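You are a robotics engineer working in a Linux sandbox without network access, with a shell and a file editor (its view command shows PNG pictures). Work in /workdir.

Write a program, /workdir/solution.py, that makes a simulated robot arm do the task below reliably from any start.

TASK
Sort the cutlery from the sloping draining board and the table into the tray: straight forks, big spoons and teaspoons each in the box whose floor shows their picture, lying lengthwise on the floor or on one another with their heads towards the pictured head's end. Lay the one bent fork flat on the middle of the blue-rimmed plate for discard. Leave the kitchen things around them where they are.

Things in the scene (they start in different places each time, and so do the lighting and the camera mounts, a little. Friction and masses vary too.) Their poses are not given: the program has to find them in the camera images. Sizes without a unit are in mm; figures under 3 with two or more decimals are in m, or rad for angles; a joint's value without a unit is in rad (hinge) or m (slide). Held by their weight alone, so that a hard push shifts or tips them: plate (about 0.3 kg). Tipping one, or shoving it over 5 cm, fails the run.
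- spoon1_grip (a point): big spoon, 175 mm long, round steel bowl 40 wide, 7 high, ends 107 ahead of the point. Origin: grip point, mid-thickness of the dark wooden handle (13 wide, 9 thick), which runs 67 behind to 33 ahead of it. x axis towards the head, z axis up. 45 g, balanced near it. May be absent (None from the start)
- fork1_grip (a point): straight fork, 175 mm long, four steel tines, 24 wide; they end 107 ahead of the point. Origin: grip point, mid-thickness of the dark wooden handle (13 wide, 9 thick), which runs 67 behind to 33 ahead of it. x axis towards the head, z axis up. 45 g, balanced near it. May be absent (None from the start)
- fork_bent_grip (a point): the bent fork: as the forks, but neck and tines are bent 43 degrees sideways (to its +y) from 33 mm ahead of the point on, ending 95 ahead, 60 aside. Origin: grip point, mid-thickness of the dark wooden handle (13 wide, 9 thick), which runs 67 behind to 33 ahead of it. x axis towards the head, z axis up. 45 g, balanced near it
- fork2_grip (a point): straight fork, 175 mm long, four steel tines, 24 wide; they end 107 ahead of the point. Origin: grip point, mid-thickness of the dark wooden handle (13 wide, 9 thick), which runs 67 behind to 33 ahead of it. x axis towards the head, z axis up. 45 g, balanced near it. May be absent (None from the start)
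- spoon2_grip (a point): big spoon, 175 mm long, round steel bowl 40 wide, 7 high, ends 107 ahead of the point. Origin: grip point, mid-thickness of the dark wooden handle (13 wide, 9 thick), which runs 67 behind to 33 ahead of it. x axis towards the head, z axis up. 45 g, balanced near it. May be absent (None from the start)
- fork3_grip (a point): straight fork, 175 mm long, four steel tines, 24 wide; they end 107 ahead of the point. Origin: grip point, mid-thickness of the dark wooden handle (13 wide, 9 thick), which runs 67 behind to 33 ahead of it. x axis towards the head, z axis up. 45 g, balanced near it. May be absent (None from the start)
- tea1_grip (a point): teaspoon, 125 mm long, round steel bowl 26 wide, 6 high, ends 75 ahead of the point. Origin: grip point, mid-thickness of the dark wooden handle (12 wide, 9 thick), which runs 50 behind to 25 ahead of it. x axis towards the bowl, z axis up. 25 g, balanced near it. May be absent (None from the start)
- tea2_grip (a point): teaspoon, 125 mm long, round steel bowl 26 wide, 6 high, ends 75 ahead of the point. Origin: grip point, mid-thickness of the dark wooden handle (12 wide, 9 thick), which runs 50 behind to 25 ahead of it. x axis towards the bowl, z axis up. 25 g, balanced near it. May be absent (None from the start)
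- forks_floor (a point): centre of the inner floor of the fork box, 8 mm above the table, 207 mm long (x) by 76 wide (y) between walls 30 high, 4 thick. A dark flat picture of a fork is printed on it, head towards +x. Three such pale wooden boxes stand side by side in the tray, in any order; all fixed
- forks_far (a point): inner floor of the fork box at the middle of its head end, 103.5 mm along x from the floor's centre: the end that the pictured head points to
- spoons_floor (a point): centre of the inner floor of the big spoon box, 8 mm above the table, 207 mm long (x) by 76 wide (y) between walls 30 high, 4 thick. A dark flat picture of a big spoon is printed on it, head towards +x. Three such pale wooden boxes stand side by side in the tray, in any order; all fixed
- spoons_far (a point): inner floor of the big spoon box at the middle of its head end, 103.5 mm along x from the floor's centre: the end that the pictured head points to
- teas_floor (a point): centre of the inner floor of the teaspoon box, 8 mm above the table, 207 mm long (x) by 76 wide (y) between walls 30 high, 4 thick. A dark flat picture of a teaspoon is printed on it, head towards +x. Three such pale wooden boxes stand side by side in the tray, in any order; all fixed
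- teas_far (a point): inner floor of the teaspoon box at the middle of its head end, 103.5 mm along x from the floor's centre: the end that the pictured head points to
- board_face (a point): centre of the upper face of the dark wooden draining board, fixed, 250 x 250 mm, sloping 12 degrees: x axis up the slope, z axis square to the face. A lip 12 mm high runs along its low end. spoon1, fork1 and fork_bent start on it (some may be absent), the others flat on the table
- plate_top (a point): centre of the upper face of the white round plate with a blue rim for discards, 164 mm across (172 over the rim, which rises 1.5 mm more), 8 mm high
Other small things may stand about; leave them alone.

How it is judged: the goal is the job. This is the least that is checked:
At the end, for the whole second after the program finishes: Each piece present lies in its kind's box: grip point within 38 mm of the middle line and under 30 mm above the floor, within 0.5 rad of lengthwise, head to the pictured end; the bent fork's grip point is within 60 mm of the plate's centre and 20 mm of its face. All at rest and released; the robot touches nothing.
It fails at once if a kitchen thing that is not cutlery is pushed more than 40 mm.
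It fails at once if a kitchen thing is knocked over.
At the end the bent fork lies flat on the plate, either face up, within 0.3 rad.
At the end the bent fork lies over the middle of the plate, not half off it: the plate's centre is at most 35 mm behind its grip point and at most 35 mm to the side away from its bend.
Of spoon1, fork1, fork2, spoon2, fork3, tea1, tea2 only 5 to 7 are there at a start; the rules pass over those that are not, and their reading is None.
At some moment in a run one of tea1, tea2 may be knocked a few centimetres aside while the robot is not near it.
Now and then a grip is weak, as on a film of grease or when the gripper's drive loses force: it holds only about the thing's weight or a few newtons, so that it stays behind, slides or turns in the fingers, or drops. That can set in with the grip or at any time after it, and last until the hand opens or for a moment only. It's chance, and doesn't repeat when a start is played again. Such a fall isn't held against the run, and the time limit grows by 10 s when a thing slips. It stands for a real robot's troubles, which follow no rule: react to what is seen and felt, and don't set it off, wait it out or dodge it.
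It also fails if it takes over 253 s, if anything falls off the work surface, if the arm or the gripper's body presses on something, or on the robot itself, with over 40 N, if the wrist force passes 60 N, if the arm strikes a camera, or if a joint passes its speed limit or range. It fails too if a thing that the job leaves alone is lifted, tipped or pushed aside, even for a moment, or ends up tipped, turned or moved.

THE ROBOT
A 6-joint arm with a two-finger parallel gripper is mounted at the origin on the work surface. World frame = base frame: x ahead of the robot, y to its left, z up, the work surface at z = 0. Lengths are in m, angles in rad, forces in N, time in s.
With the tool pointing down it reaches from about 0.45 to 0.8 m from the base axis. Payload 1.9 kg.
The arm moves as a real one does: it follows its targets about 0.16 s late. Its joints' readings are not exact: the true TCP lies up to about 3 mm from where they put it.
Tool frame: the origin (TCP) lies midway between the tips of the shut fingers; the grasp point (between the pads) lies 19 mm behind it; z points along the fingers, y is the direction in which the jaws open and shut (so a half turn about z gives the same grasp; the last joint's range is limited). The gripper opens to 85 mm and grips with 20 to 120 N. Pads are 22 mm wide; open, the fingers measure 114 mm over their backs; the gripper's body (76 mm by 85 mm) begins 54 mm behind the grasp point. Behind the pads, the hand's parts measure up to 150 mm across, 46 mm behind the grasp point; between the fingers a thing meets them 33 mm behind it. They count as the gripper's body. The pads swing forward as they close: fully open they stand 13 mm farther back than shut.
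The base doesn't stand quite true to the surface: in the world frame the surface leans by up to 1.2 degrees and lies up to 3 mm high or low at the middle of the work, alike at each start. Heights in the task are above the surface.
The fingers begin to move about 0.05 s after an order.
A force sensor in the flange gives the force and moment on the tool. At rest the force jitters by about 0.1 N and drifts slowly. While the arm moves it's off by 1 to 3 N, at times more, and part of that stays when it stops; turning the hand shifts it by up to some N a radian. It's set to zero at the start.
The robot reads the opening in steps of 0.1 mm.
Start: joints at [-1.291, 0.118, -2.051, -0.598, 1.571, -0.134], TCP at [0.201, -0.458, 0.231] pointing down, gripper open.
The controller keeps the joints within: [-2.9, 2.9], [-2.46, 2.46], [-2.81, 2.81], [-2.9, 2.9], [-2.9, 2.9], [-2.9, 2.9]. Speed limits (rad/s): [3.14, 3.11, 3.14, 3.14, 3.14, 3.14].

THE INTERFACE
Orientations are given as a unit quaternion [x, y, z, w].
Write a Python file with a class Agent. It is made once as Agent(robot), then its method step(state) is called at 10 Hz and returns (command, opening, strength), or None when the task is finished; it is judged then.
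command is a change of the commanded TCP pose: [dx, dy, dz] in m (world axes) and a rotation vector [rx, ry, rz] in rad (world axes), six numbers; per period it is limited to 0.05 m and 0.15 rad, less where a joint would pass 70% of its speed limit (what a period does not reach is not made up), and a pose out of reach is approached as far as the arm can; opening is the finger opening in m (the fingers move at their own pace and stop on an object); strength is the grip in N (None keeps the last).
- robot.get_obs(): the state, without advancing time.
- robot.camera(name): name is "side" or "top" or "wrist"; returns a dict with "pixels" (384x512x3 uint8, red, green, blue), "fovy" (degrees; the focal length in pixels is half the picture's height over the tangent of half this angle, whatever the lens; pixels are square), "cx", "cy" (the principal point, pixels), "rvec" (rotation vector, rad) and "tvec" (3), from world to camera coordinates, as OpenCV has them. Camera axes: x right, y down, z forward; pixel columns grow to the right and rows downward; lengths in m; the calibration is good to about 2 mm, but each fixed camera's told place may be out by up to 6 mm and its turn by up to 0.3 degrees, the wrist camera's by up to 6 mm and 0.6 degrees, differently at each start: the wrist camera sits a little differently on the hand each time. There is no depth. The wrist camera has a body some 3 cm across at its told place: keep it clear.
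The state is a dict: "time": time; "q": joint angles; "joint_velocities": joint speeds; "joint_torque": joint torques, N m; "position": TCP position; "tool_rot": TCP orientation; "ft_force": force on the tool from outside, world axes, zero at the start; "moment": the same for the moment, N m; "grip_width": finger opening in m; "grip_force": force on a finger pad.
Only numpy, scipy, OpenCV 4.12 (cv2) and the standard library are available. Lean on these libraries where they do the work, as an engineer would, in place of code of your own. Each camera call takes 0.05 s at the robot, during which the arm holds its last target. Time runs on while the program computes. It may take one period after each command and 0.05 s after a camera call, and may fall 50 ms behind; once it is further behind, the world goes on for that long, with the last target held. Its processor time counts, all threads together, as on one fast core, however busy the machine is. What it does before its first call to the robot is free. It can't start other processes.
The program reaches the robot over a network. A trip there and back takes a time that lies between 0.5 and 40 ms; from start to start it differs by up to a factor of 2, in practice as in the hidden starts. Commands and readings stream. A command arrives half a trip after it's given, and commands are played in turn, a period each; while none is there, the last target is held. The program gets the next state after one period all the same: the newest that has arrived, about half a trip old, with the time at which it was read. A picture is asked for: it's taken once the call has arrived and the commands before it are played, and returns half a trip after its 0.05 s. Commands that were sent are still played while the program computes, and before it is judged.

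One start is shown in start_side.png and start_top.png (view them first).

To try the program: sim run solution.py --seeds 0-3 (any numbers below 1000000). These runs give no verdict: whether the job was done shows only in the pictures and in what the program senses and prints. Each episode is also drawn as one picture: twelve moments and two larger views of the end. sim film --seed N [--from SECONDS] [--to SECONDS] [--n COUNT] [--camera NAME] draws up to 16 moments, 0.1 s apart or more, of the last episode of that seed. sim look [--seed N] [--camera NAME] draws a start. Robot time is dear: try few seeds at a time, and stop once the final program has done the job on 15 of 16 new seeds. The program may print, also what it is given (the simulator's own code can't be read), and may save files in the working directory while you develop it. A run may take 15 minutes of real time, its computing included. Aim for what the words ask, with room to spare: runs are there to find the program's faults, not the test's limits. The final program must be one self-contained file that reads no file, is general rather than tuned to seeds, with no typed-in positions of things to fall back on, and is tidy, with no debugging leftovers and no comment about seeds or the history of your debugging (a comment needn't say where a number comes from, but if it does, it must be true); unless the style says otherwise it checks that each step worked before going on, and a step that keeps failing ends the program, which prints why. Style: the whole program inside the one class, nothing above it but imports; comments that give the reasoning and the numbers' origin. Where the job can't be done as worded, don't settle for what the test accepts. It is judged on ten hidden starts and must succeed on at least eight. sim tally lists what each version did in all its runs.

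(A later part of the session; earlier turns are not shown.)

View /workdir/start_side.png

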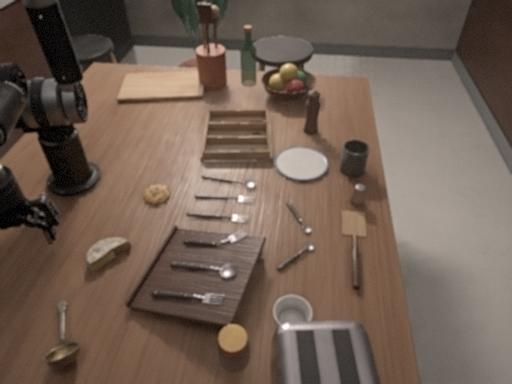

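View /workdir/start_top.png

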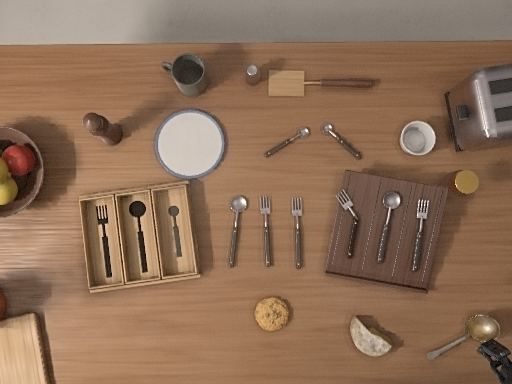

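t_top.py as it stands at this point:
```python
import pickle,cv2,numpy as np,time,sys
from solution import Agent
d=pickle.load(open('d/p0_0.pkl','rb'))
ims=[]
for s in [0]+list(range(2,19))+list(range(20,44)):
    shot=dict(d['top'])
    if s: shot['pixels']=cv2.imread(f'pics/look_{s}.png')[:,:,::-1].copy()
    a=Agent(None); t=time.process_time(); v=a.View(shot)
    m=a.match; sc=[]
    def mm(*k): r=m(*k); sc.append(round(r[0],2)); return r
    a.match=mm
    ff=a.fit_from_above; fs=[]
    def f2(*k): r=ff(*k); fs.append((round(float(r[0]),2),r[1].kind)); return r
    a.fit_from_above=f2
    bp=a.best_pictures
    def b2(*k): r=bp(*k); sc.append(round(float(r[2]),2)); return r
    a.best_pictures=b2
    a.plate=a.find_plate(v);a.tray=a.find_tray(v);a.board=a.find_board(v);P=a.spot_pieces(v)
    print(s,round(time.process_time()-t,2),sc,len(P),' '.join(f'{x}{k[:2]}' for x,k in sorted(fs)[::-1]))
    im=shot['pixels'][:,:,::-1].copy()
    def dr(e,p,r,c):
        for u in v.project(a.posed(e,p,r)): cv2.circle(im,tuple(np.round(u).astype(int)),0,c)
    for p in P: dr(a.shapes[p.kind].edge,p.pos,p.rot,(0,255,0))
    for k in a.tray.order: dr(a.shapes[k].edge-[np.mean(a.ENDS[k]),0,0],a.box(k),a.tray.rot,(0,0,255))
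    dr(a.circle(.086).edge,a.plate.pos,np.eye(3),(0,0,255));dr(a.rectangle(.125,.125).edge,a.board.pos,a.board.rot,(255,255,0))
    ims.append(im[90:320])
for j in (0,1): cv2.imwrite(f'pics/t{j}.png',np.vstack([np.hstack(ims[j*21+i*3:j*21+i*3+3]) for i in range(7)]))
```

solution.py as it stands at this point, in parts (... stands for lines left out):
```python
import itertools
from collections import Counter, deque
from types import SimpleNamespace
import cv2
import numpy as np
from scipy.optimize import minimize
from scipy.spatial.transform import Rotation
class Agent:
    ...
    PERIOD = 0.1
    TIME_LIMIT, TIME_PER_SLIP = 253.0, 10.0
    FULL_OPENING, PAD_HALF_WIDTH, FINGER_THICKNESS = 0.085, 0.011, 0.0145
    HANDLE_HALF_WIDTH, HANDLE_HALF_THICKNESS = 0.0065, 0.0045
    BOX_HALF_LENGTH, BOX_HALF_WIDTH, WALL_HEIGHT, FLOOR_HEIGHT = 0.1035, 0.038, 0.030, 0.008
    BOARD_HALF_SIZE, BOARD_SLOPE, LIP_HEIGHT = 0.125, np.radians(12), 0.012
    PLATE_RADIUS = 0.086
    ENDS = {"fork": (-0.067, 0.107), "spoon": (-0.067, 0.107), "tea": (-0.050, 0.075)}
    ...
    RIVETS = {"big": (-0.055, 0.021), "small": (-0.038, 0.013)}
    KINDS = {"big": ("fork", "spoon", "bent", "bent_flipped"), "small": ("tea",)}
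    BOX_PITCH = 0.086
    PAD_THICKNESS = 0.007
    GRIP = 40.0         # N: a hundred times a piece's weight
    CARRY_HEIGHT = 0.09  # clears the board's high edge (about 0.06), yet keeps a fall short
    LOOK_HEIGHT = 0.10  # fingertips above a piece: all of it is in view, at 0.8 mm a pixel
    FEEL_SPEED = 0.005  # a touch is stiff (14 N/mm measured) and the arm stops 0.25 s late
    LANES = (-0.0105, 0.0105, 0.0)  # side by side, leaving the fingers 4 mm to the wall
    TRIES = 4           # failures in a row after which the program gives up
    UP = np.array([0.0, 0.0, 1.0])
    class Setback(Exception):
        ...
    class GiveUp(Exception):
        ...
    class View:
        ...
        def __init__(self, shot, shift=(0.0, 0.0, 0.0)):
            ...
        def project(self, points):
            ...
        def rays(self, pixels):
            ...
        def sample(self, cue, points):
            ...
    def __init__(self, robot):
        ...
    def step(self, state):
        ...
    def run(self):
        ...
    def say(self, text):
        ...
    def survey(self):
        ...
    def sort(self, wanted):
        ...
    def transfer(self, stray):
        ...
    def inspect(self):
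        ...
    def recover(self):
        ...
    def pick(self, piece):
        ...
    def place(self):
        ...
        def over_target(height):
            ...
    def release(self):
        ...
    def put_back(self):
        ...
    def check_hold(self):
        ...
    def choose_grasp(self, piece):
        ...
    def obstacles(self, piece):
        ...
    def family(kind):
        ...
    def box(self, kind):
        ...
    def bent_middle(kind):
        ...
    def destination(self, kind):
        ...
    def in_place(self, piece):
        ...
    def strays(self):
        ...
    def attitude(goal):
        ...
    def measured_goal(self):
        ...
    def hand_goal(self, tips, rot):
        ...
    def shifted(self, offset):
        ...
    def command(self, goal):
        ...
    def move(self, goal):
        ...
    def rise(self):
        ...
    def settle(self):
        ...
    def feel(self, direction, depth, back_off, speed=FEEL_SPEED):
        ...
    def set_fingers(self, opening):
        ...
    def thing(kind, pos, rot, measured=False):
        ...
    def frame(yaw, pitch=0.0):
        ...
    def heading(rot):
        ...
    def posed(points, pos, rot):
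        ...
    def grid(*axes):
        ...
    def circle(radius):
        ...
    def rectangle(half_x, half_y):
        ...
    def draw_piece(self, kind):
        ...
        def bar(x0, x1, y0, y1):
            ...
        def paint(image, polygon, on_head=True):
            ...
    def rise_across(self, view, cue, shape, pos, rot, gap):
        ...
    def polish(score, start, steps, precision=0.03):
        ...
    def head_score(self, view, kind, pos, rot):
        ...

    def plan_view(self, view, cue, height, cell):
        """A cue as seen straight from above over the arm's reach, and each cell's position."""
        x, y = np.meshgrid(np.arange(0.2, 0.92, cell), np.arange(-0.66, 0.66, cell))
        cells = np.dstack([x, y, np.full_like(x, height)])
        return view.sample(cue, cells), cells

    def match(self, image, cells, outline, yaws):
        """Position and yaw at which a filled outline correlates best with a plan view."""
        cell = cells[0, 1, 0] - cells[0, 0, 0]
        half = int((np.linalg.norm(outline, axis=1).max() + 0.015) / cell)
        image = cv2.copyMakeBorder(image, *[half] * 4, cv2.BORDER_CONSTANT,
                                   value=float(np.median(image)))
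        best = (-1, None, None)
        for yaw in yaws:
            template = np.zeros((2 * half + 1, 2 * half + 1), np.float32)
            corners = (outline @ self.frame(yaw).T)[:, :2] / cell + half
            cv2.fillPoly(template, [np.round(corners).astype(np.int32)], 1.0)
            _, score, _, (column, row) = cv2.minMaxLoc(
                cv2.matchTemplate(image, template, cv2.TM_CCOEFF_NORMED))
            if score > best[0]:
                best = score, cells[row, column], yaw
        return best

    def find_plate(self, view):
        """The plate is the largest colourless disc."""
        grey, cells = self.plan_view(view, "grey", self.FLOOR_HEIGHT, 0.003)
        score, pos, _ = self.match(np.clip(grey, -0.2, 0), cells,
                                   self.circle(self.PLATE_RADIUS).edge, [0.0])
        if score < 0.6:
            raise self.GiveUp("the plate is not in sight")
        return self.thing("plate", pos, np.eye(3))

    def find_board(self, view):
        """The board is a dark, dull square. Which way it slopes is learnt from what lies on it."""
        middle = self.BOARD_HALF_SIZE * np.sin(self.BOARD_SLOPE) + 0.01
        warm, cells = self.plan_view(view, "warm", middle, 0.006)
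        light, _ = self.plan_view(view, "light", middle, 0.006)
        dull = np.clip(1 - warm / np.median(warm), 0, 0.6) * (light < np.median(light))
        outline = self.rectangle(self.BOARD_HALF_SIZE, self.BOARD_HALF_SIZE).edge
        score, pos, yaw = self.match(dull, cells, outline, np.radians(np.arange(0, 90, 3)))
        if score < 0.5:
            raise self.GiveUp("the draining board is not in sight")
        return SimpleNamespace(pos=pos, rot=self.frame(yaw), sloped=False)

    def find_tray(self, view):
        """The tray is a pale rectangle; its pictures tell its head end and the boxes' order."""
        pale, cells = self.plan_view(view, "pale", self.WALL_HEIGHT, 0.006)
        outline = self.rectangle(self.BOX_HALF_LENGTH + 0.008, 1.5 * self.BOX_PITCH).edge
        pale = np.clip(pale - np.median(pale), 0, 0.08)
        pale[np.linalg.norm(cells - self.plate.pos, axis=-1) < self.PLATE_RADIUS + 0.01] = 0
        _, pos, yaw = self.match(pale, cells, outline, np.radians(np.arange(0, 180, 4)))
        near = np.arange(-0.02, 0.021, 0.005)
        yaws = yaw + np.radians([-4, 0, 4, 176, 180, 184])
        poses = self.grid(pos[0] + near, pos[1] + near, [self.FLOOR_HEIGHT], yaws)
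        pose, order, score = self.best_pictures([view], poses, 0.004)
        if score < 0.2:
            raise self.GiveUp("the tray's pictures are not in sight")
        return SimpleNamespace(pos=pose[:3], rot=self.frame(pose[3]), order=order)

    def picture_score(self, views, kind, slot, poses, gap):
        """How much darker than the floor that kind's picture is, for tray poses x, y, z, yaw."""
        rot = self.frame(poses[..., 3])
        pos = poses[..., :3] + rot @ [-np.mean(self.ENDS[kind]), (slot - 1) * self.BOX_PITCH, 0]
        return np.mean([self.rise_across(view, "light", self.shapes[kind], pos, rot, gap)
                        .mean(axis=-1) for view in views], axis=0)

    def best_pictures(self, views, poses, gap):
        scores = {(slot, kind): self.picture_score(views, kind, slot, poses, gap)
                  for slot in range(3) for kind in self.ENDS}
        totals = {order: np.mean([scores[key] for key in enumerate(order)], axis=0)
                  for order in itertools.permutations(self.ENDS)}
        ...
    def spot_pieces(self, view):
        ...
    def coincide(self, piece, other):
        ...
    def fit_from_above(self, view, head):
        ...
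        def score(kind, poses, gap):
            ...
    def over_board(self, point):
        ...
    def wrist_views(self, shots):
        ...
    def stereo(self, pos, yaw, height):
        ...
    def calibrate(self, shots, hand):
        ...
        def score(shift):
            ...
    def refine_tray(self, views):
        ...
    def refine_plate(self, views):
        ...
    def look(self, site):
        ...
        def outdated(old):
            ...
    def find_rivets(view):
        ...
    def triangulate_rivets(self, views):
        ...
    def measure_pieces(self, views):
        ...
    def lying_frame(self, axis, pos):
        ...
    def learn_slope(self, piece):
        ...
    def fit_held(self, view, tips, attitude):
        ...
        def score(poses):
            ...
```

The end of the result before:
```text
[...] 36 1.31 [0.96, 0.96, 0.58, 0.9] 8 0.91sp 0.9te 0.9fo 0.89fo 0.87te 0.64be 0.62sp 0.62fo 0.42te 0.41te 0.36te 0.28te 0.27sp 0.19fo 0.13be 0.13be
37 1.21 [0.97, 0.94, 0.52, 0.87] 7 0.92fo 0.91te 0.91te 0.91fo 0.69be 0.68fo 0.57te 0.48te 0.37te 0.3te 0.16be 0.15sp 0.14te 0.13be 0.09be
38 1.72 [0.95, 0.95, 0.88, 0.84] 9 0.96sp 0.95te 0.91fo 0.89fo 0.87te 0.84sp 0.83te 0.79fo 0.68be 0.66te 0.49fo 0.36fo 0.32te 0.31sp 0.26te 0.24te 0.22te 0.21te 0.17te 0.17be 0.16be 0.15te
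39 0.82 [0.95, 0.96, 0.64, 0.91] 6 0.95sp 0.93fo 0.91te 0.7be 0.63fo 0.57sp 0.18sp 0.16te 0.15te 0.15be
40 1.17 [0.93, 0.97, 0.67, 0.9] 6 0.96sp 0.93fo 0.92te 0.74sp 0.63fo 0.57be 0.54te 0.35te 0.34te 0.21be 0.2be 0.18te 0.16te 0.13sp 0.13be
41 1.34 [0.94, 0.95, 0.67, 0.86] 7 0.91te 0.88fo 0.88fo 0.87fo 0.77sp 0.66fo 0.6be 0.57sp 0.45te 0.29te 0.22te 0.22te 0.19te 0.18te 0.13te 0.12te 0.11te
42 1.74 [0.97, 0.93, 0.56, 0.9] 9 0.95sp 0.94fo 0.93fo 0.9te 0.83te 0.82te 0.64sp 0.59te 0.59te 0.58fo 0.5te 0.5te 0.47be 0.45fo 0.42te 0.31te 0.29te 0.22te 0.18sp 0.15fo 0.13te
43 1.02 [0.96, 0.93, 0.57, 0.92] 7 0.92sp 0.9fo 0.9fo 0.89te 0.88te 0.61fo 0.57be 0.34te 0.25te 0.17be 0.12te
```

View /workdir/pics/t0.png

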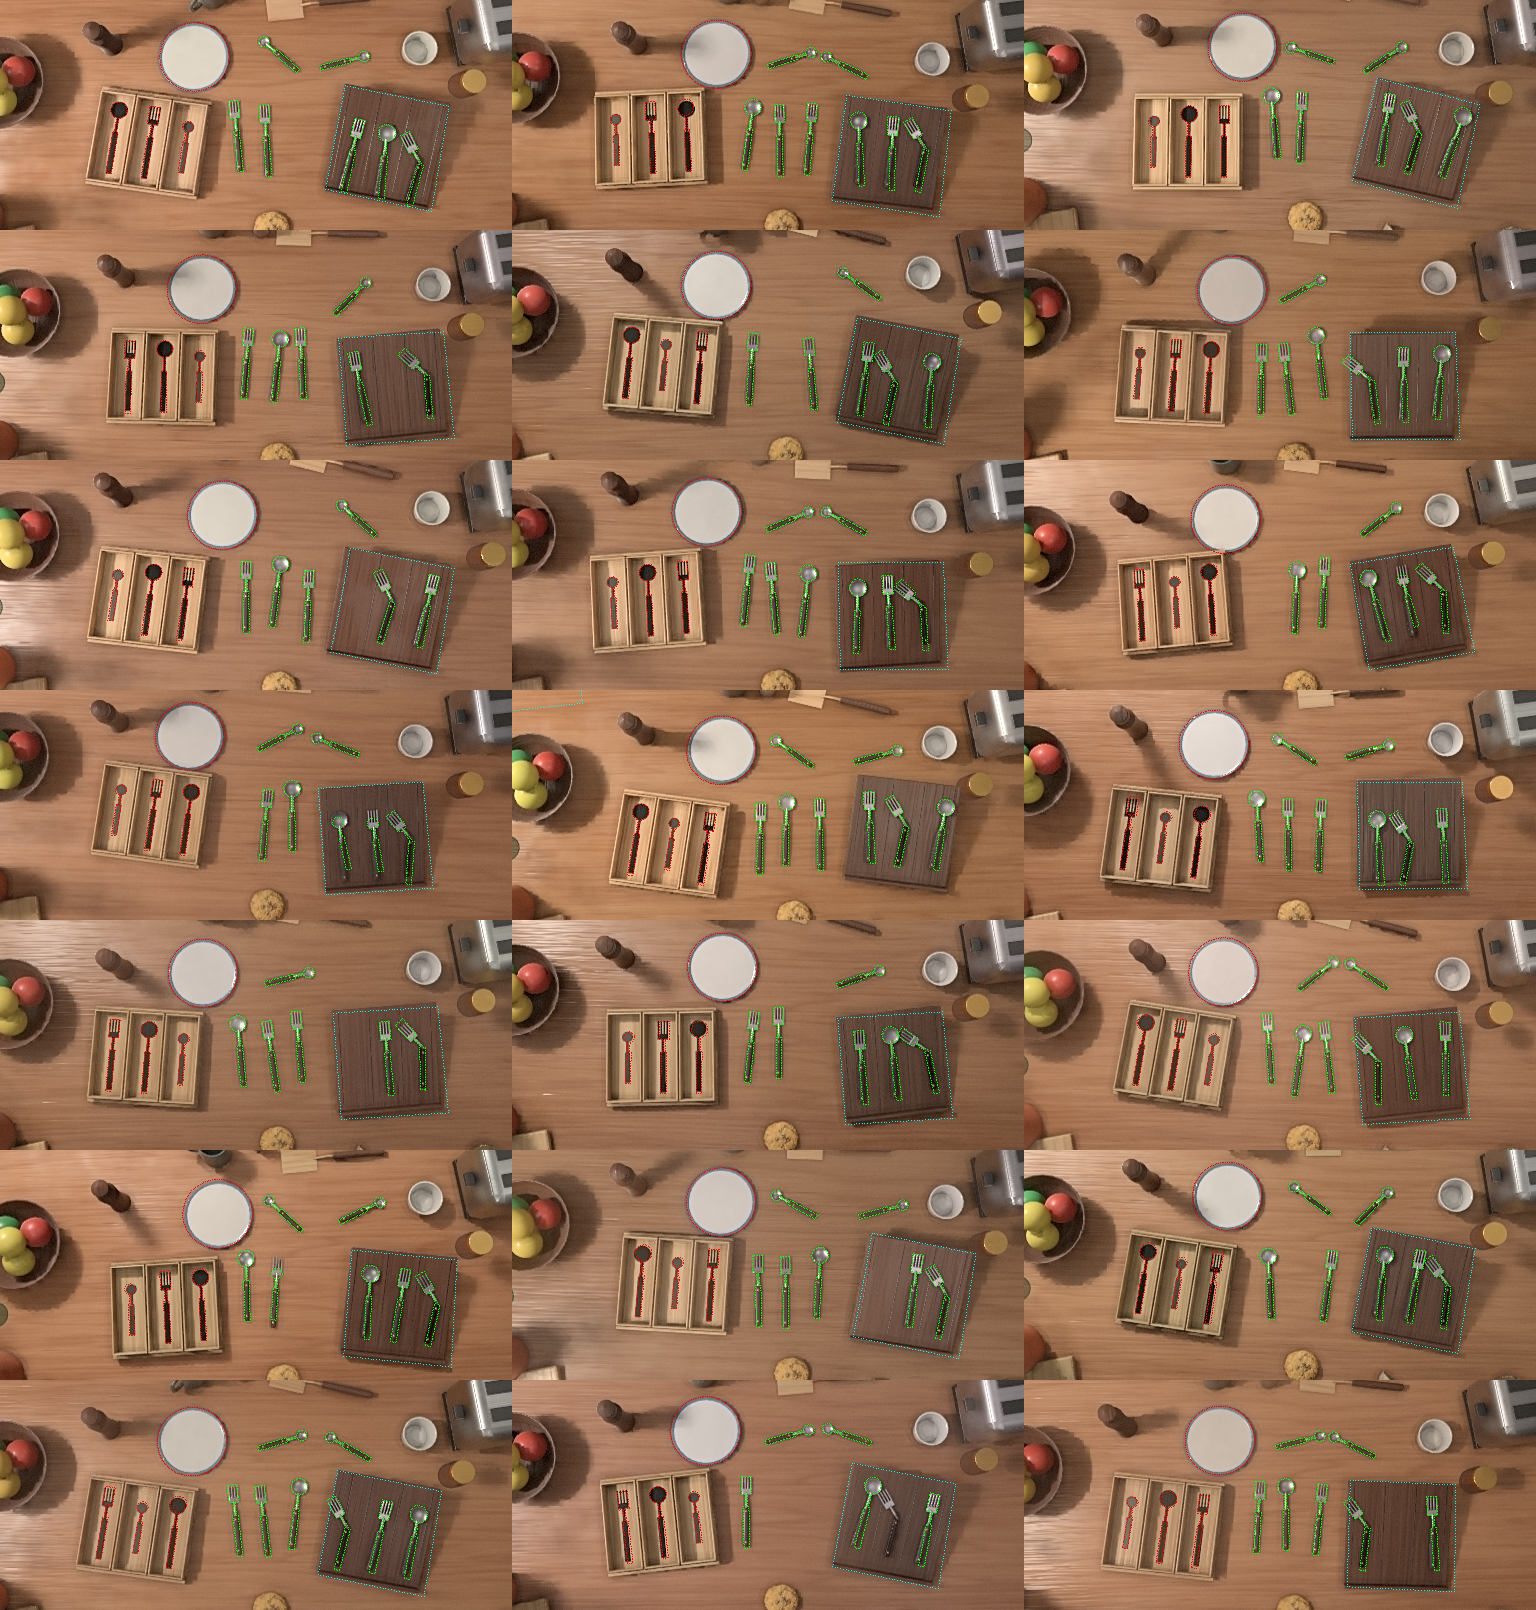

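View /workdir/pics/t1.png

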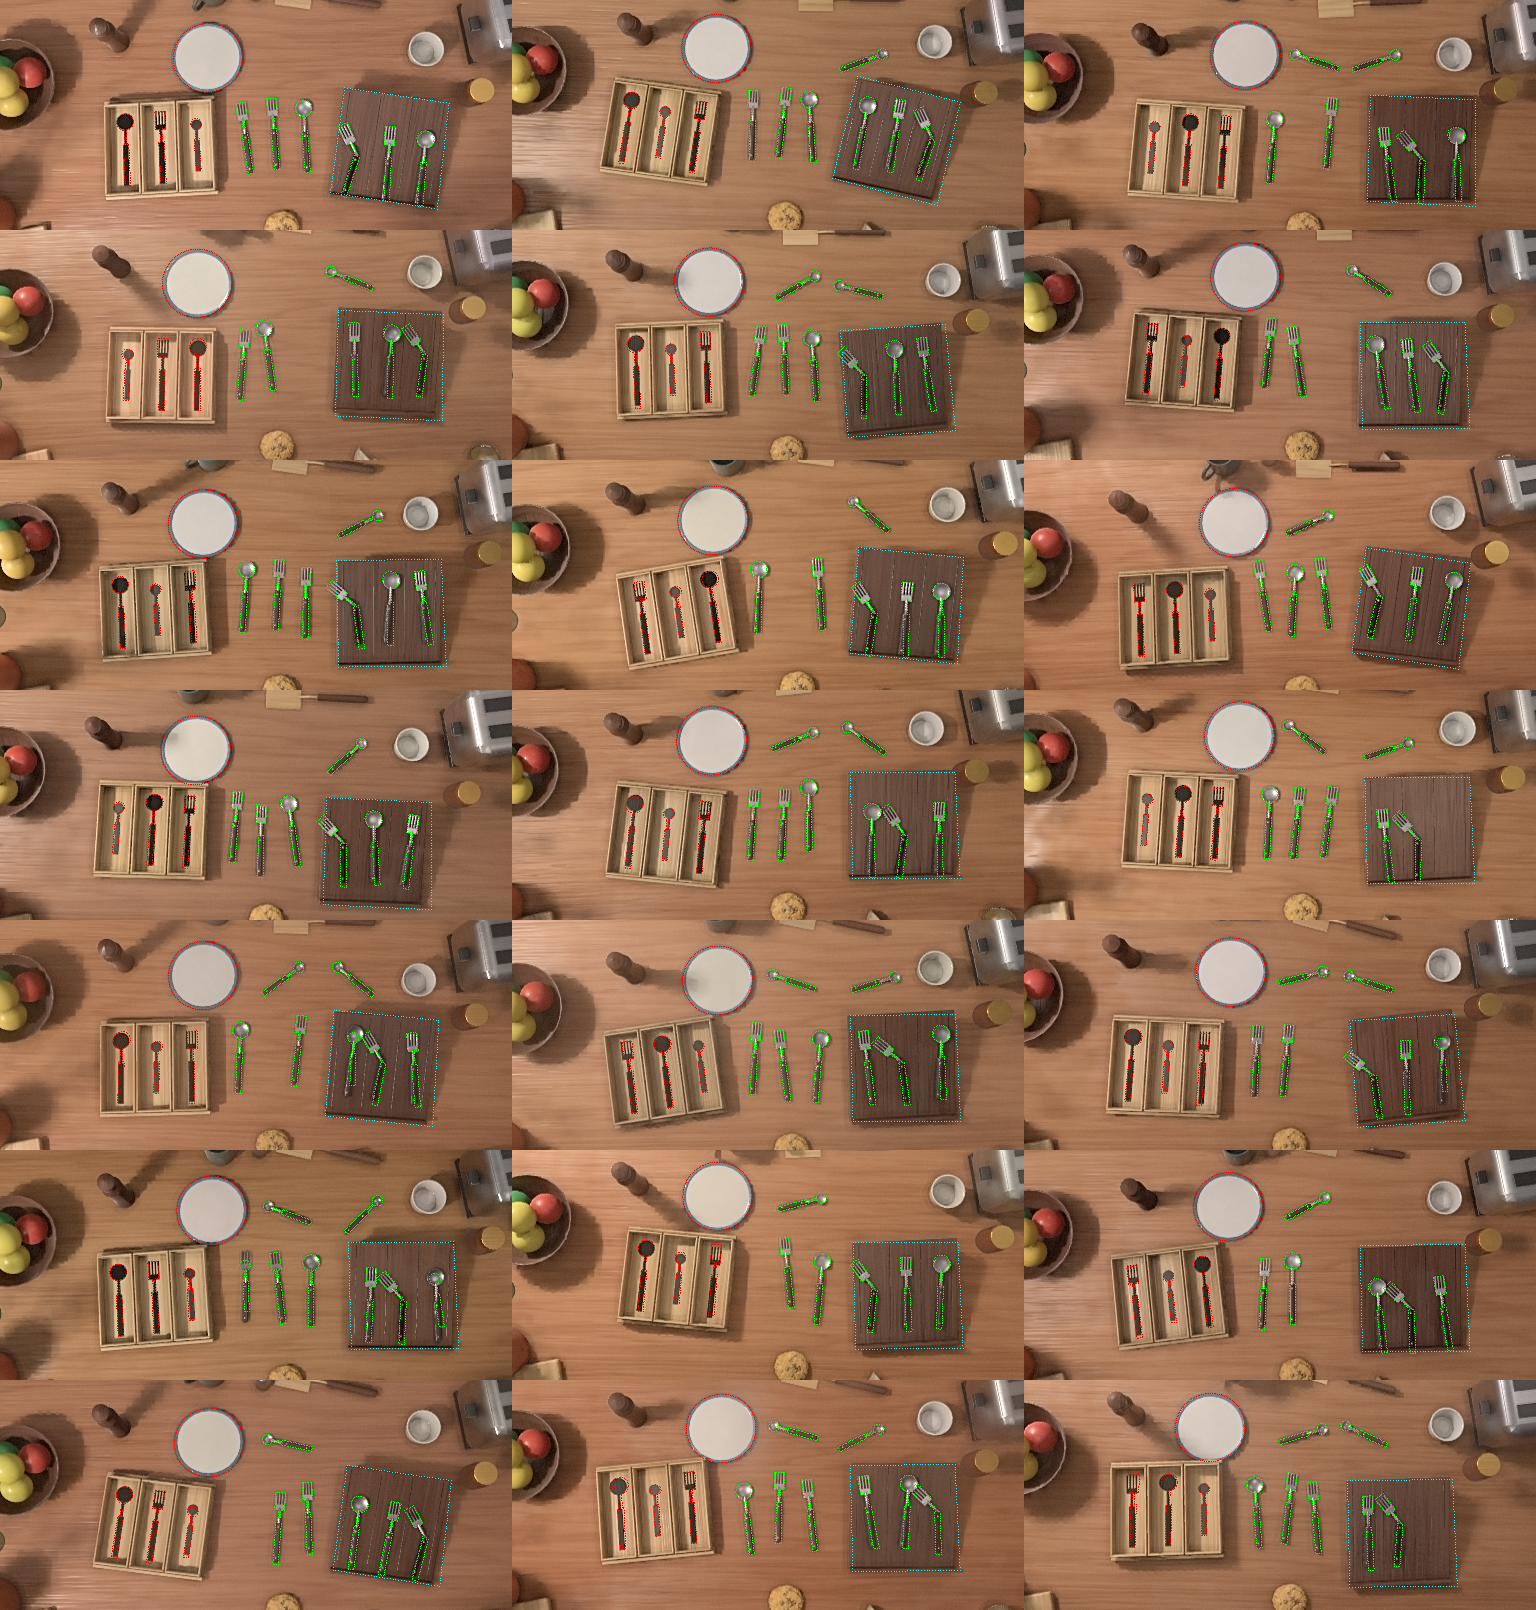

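```bash
cd /workdir; python3 - <<'E'
s=open('solution.py').read()
a=s.index('    def match('); b=s.index('    def picture_score')
s=s[:a]+'''    def match(self, image, cells, outline, yaws):
        """Where, and at which yaw, a filled outline stands out most in a plan view of 0 to 1.

        The score is the mean inside the outline less the mean around it.
        """
        cell = cells[0, 1, 0] - cells[0, 0, 0]
        half = int((np.linalg.norm(outline, axis=1).max() + 0.03) / cell)
        best = (-1, None, None)
        for yaw in yaws:
            inside = np.zeros((2 * half + 1, 2 * half + 1), np.float32)
            corners = (outline @ self.frame(yaw).T)[:, :2] / cell + half
            cv2.fillPoly(inside, [np.round(corners).astype(np.int32)], 1.0)
            around = cv2.dilate(inside, np.ones((9, 9), np.uint8)) - inside
            _, score, _, (column, row) = cv2.minMaxLoc(
                cv2.filter2D(image, -1, inside / inside.sum() - around / around.sum()))
            if score > best[0]:
                best = score, cells[row, column], yaw
        return best

    def find_plate(self, view):
        """The plate is the only large colourless disc."""
        grey, cells = self.plan_view(view, "grey", self.FLOOR_HEIGHT, 0.003)
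        score, pos, _ = self.match(np.clip((grey + 0.18) / 0.08, 0, 1), cells,
                                   self.circle(self.PLATE_RADIUS).edge, [0.0])
        if score < 0.4:
            raise self.GiveUp("the plate is not in sight")
        return self.thing("plate", pos, np.eye(3))

    def find_board(self, view):
        """The board is a square that is duller and less red than the table.

        Which way it slopes is learnt later, from what lies on it.
        """
        middle = self.BOARD_HALF_SIZE * np.sin(self.BOARD_SLOPE) + 0.01
        rgb, cells = self.plan_view(view, "rgb", middle, 0.006)
        red, warm = rgb[..., 0], rgb[..., 0] - rgb[..., 2]
        dull = np.minimum((1 - warm / np.median(warm)) / 0.6, (1 - red / np.median(red)) / 0.1)
        outline = self.rectangle(self.BOARD_HALF_SIZE, self.BOARD_HALF_SIZE).edge
        score, pos, yaw = self.match(np.clip(dull, 0, 1), cells, outline,
                                     np.radians(np.arange(0, 90, 3)))
        if score < 0.25:
            raise self.GiveUp("the draining board is not in sight")
        return SimpleNamespace(pos=pos, rot=self.frame(yaw), sloped=False)

    def find_tray(self, view):
        """The tray is a pale rectangle; its pictures tell its head end and the boxes' order."""
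        pale, cells = self.plan_view(view, "pale", self.WALL_HEIGHT, 0.006)
        outline = self.rectangle(self.BOX_HALF_LENGTH + 0.008, 1.5 * self.BOX_PITCH).edge
        pale = np.clip((pale - np.median(pale)) / 0.1, 0, 1)
        pale[np.linalg.norm(cells - self.plate.pos, axis=-1) < self.PLATE_RADIUS + 0.01] = 0
        _, pos, yaw = self.match(pale, cells, outline, np.radians(np.arange(0, 180, 4)))
        near = np.arange(-0.02, 0.021, 0.005)
        yaws = yaw + np.radians([-4, 0, 4, 176, 180, 184])
        poses = self.grid(pos[0] + near, pos[1] + near, [self.FLOOR_HEIGHT], yaws)
        pose, order, score = self.best_pictures([view], poses, 0.004)
        if score < 0.3:
            raise self.GiveUp("the tray's pictures are not in sight")
        return SimpleNamespace(pos=pose[:3], rot=self.frame(pose[3]), order=order)

'''+s[b:]
open('solution.py','w').write(s)
s=open('t_top.py').read()
s=s.replace("fs.append((round(float(r[0]),2),r[1].kind))","r[1].sc=r[0]").replace("' '.join(f'{x}{k[:2]}' for x,k in sorted(fs)[::-1])","a.board.pos[:2].round(2),[(round(float(p.sc),2),p.kind,p.pos[:2].round(2).tolist()) for p in P if not(.35<p.pos[0]<.77 and -.45<p.pos[1]<.15) or p.sc<.55]")
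open('t_top.py','w').write(s)
E
python3 t_top.py
```

```text
Traceback (most recent call last):
  File "/workdir/t_top.py", line 18, in <module>
    a.plate=a.find_plate(v);a.tray=a.find_tray(v);a.board=a.find_board(v);P=a.spot_pieces(v)
                                   ~~~~~~~~~~~^^^
  File "/workdir/solution.py", line 619, in find_tray
    raise self.GiveUp("the tray's pictures are not in sight")
solution.Agent.GiveUp: the tray's pictures are not in sight
```

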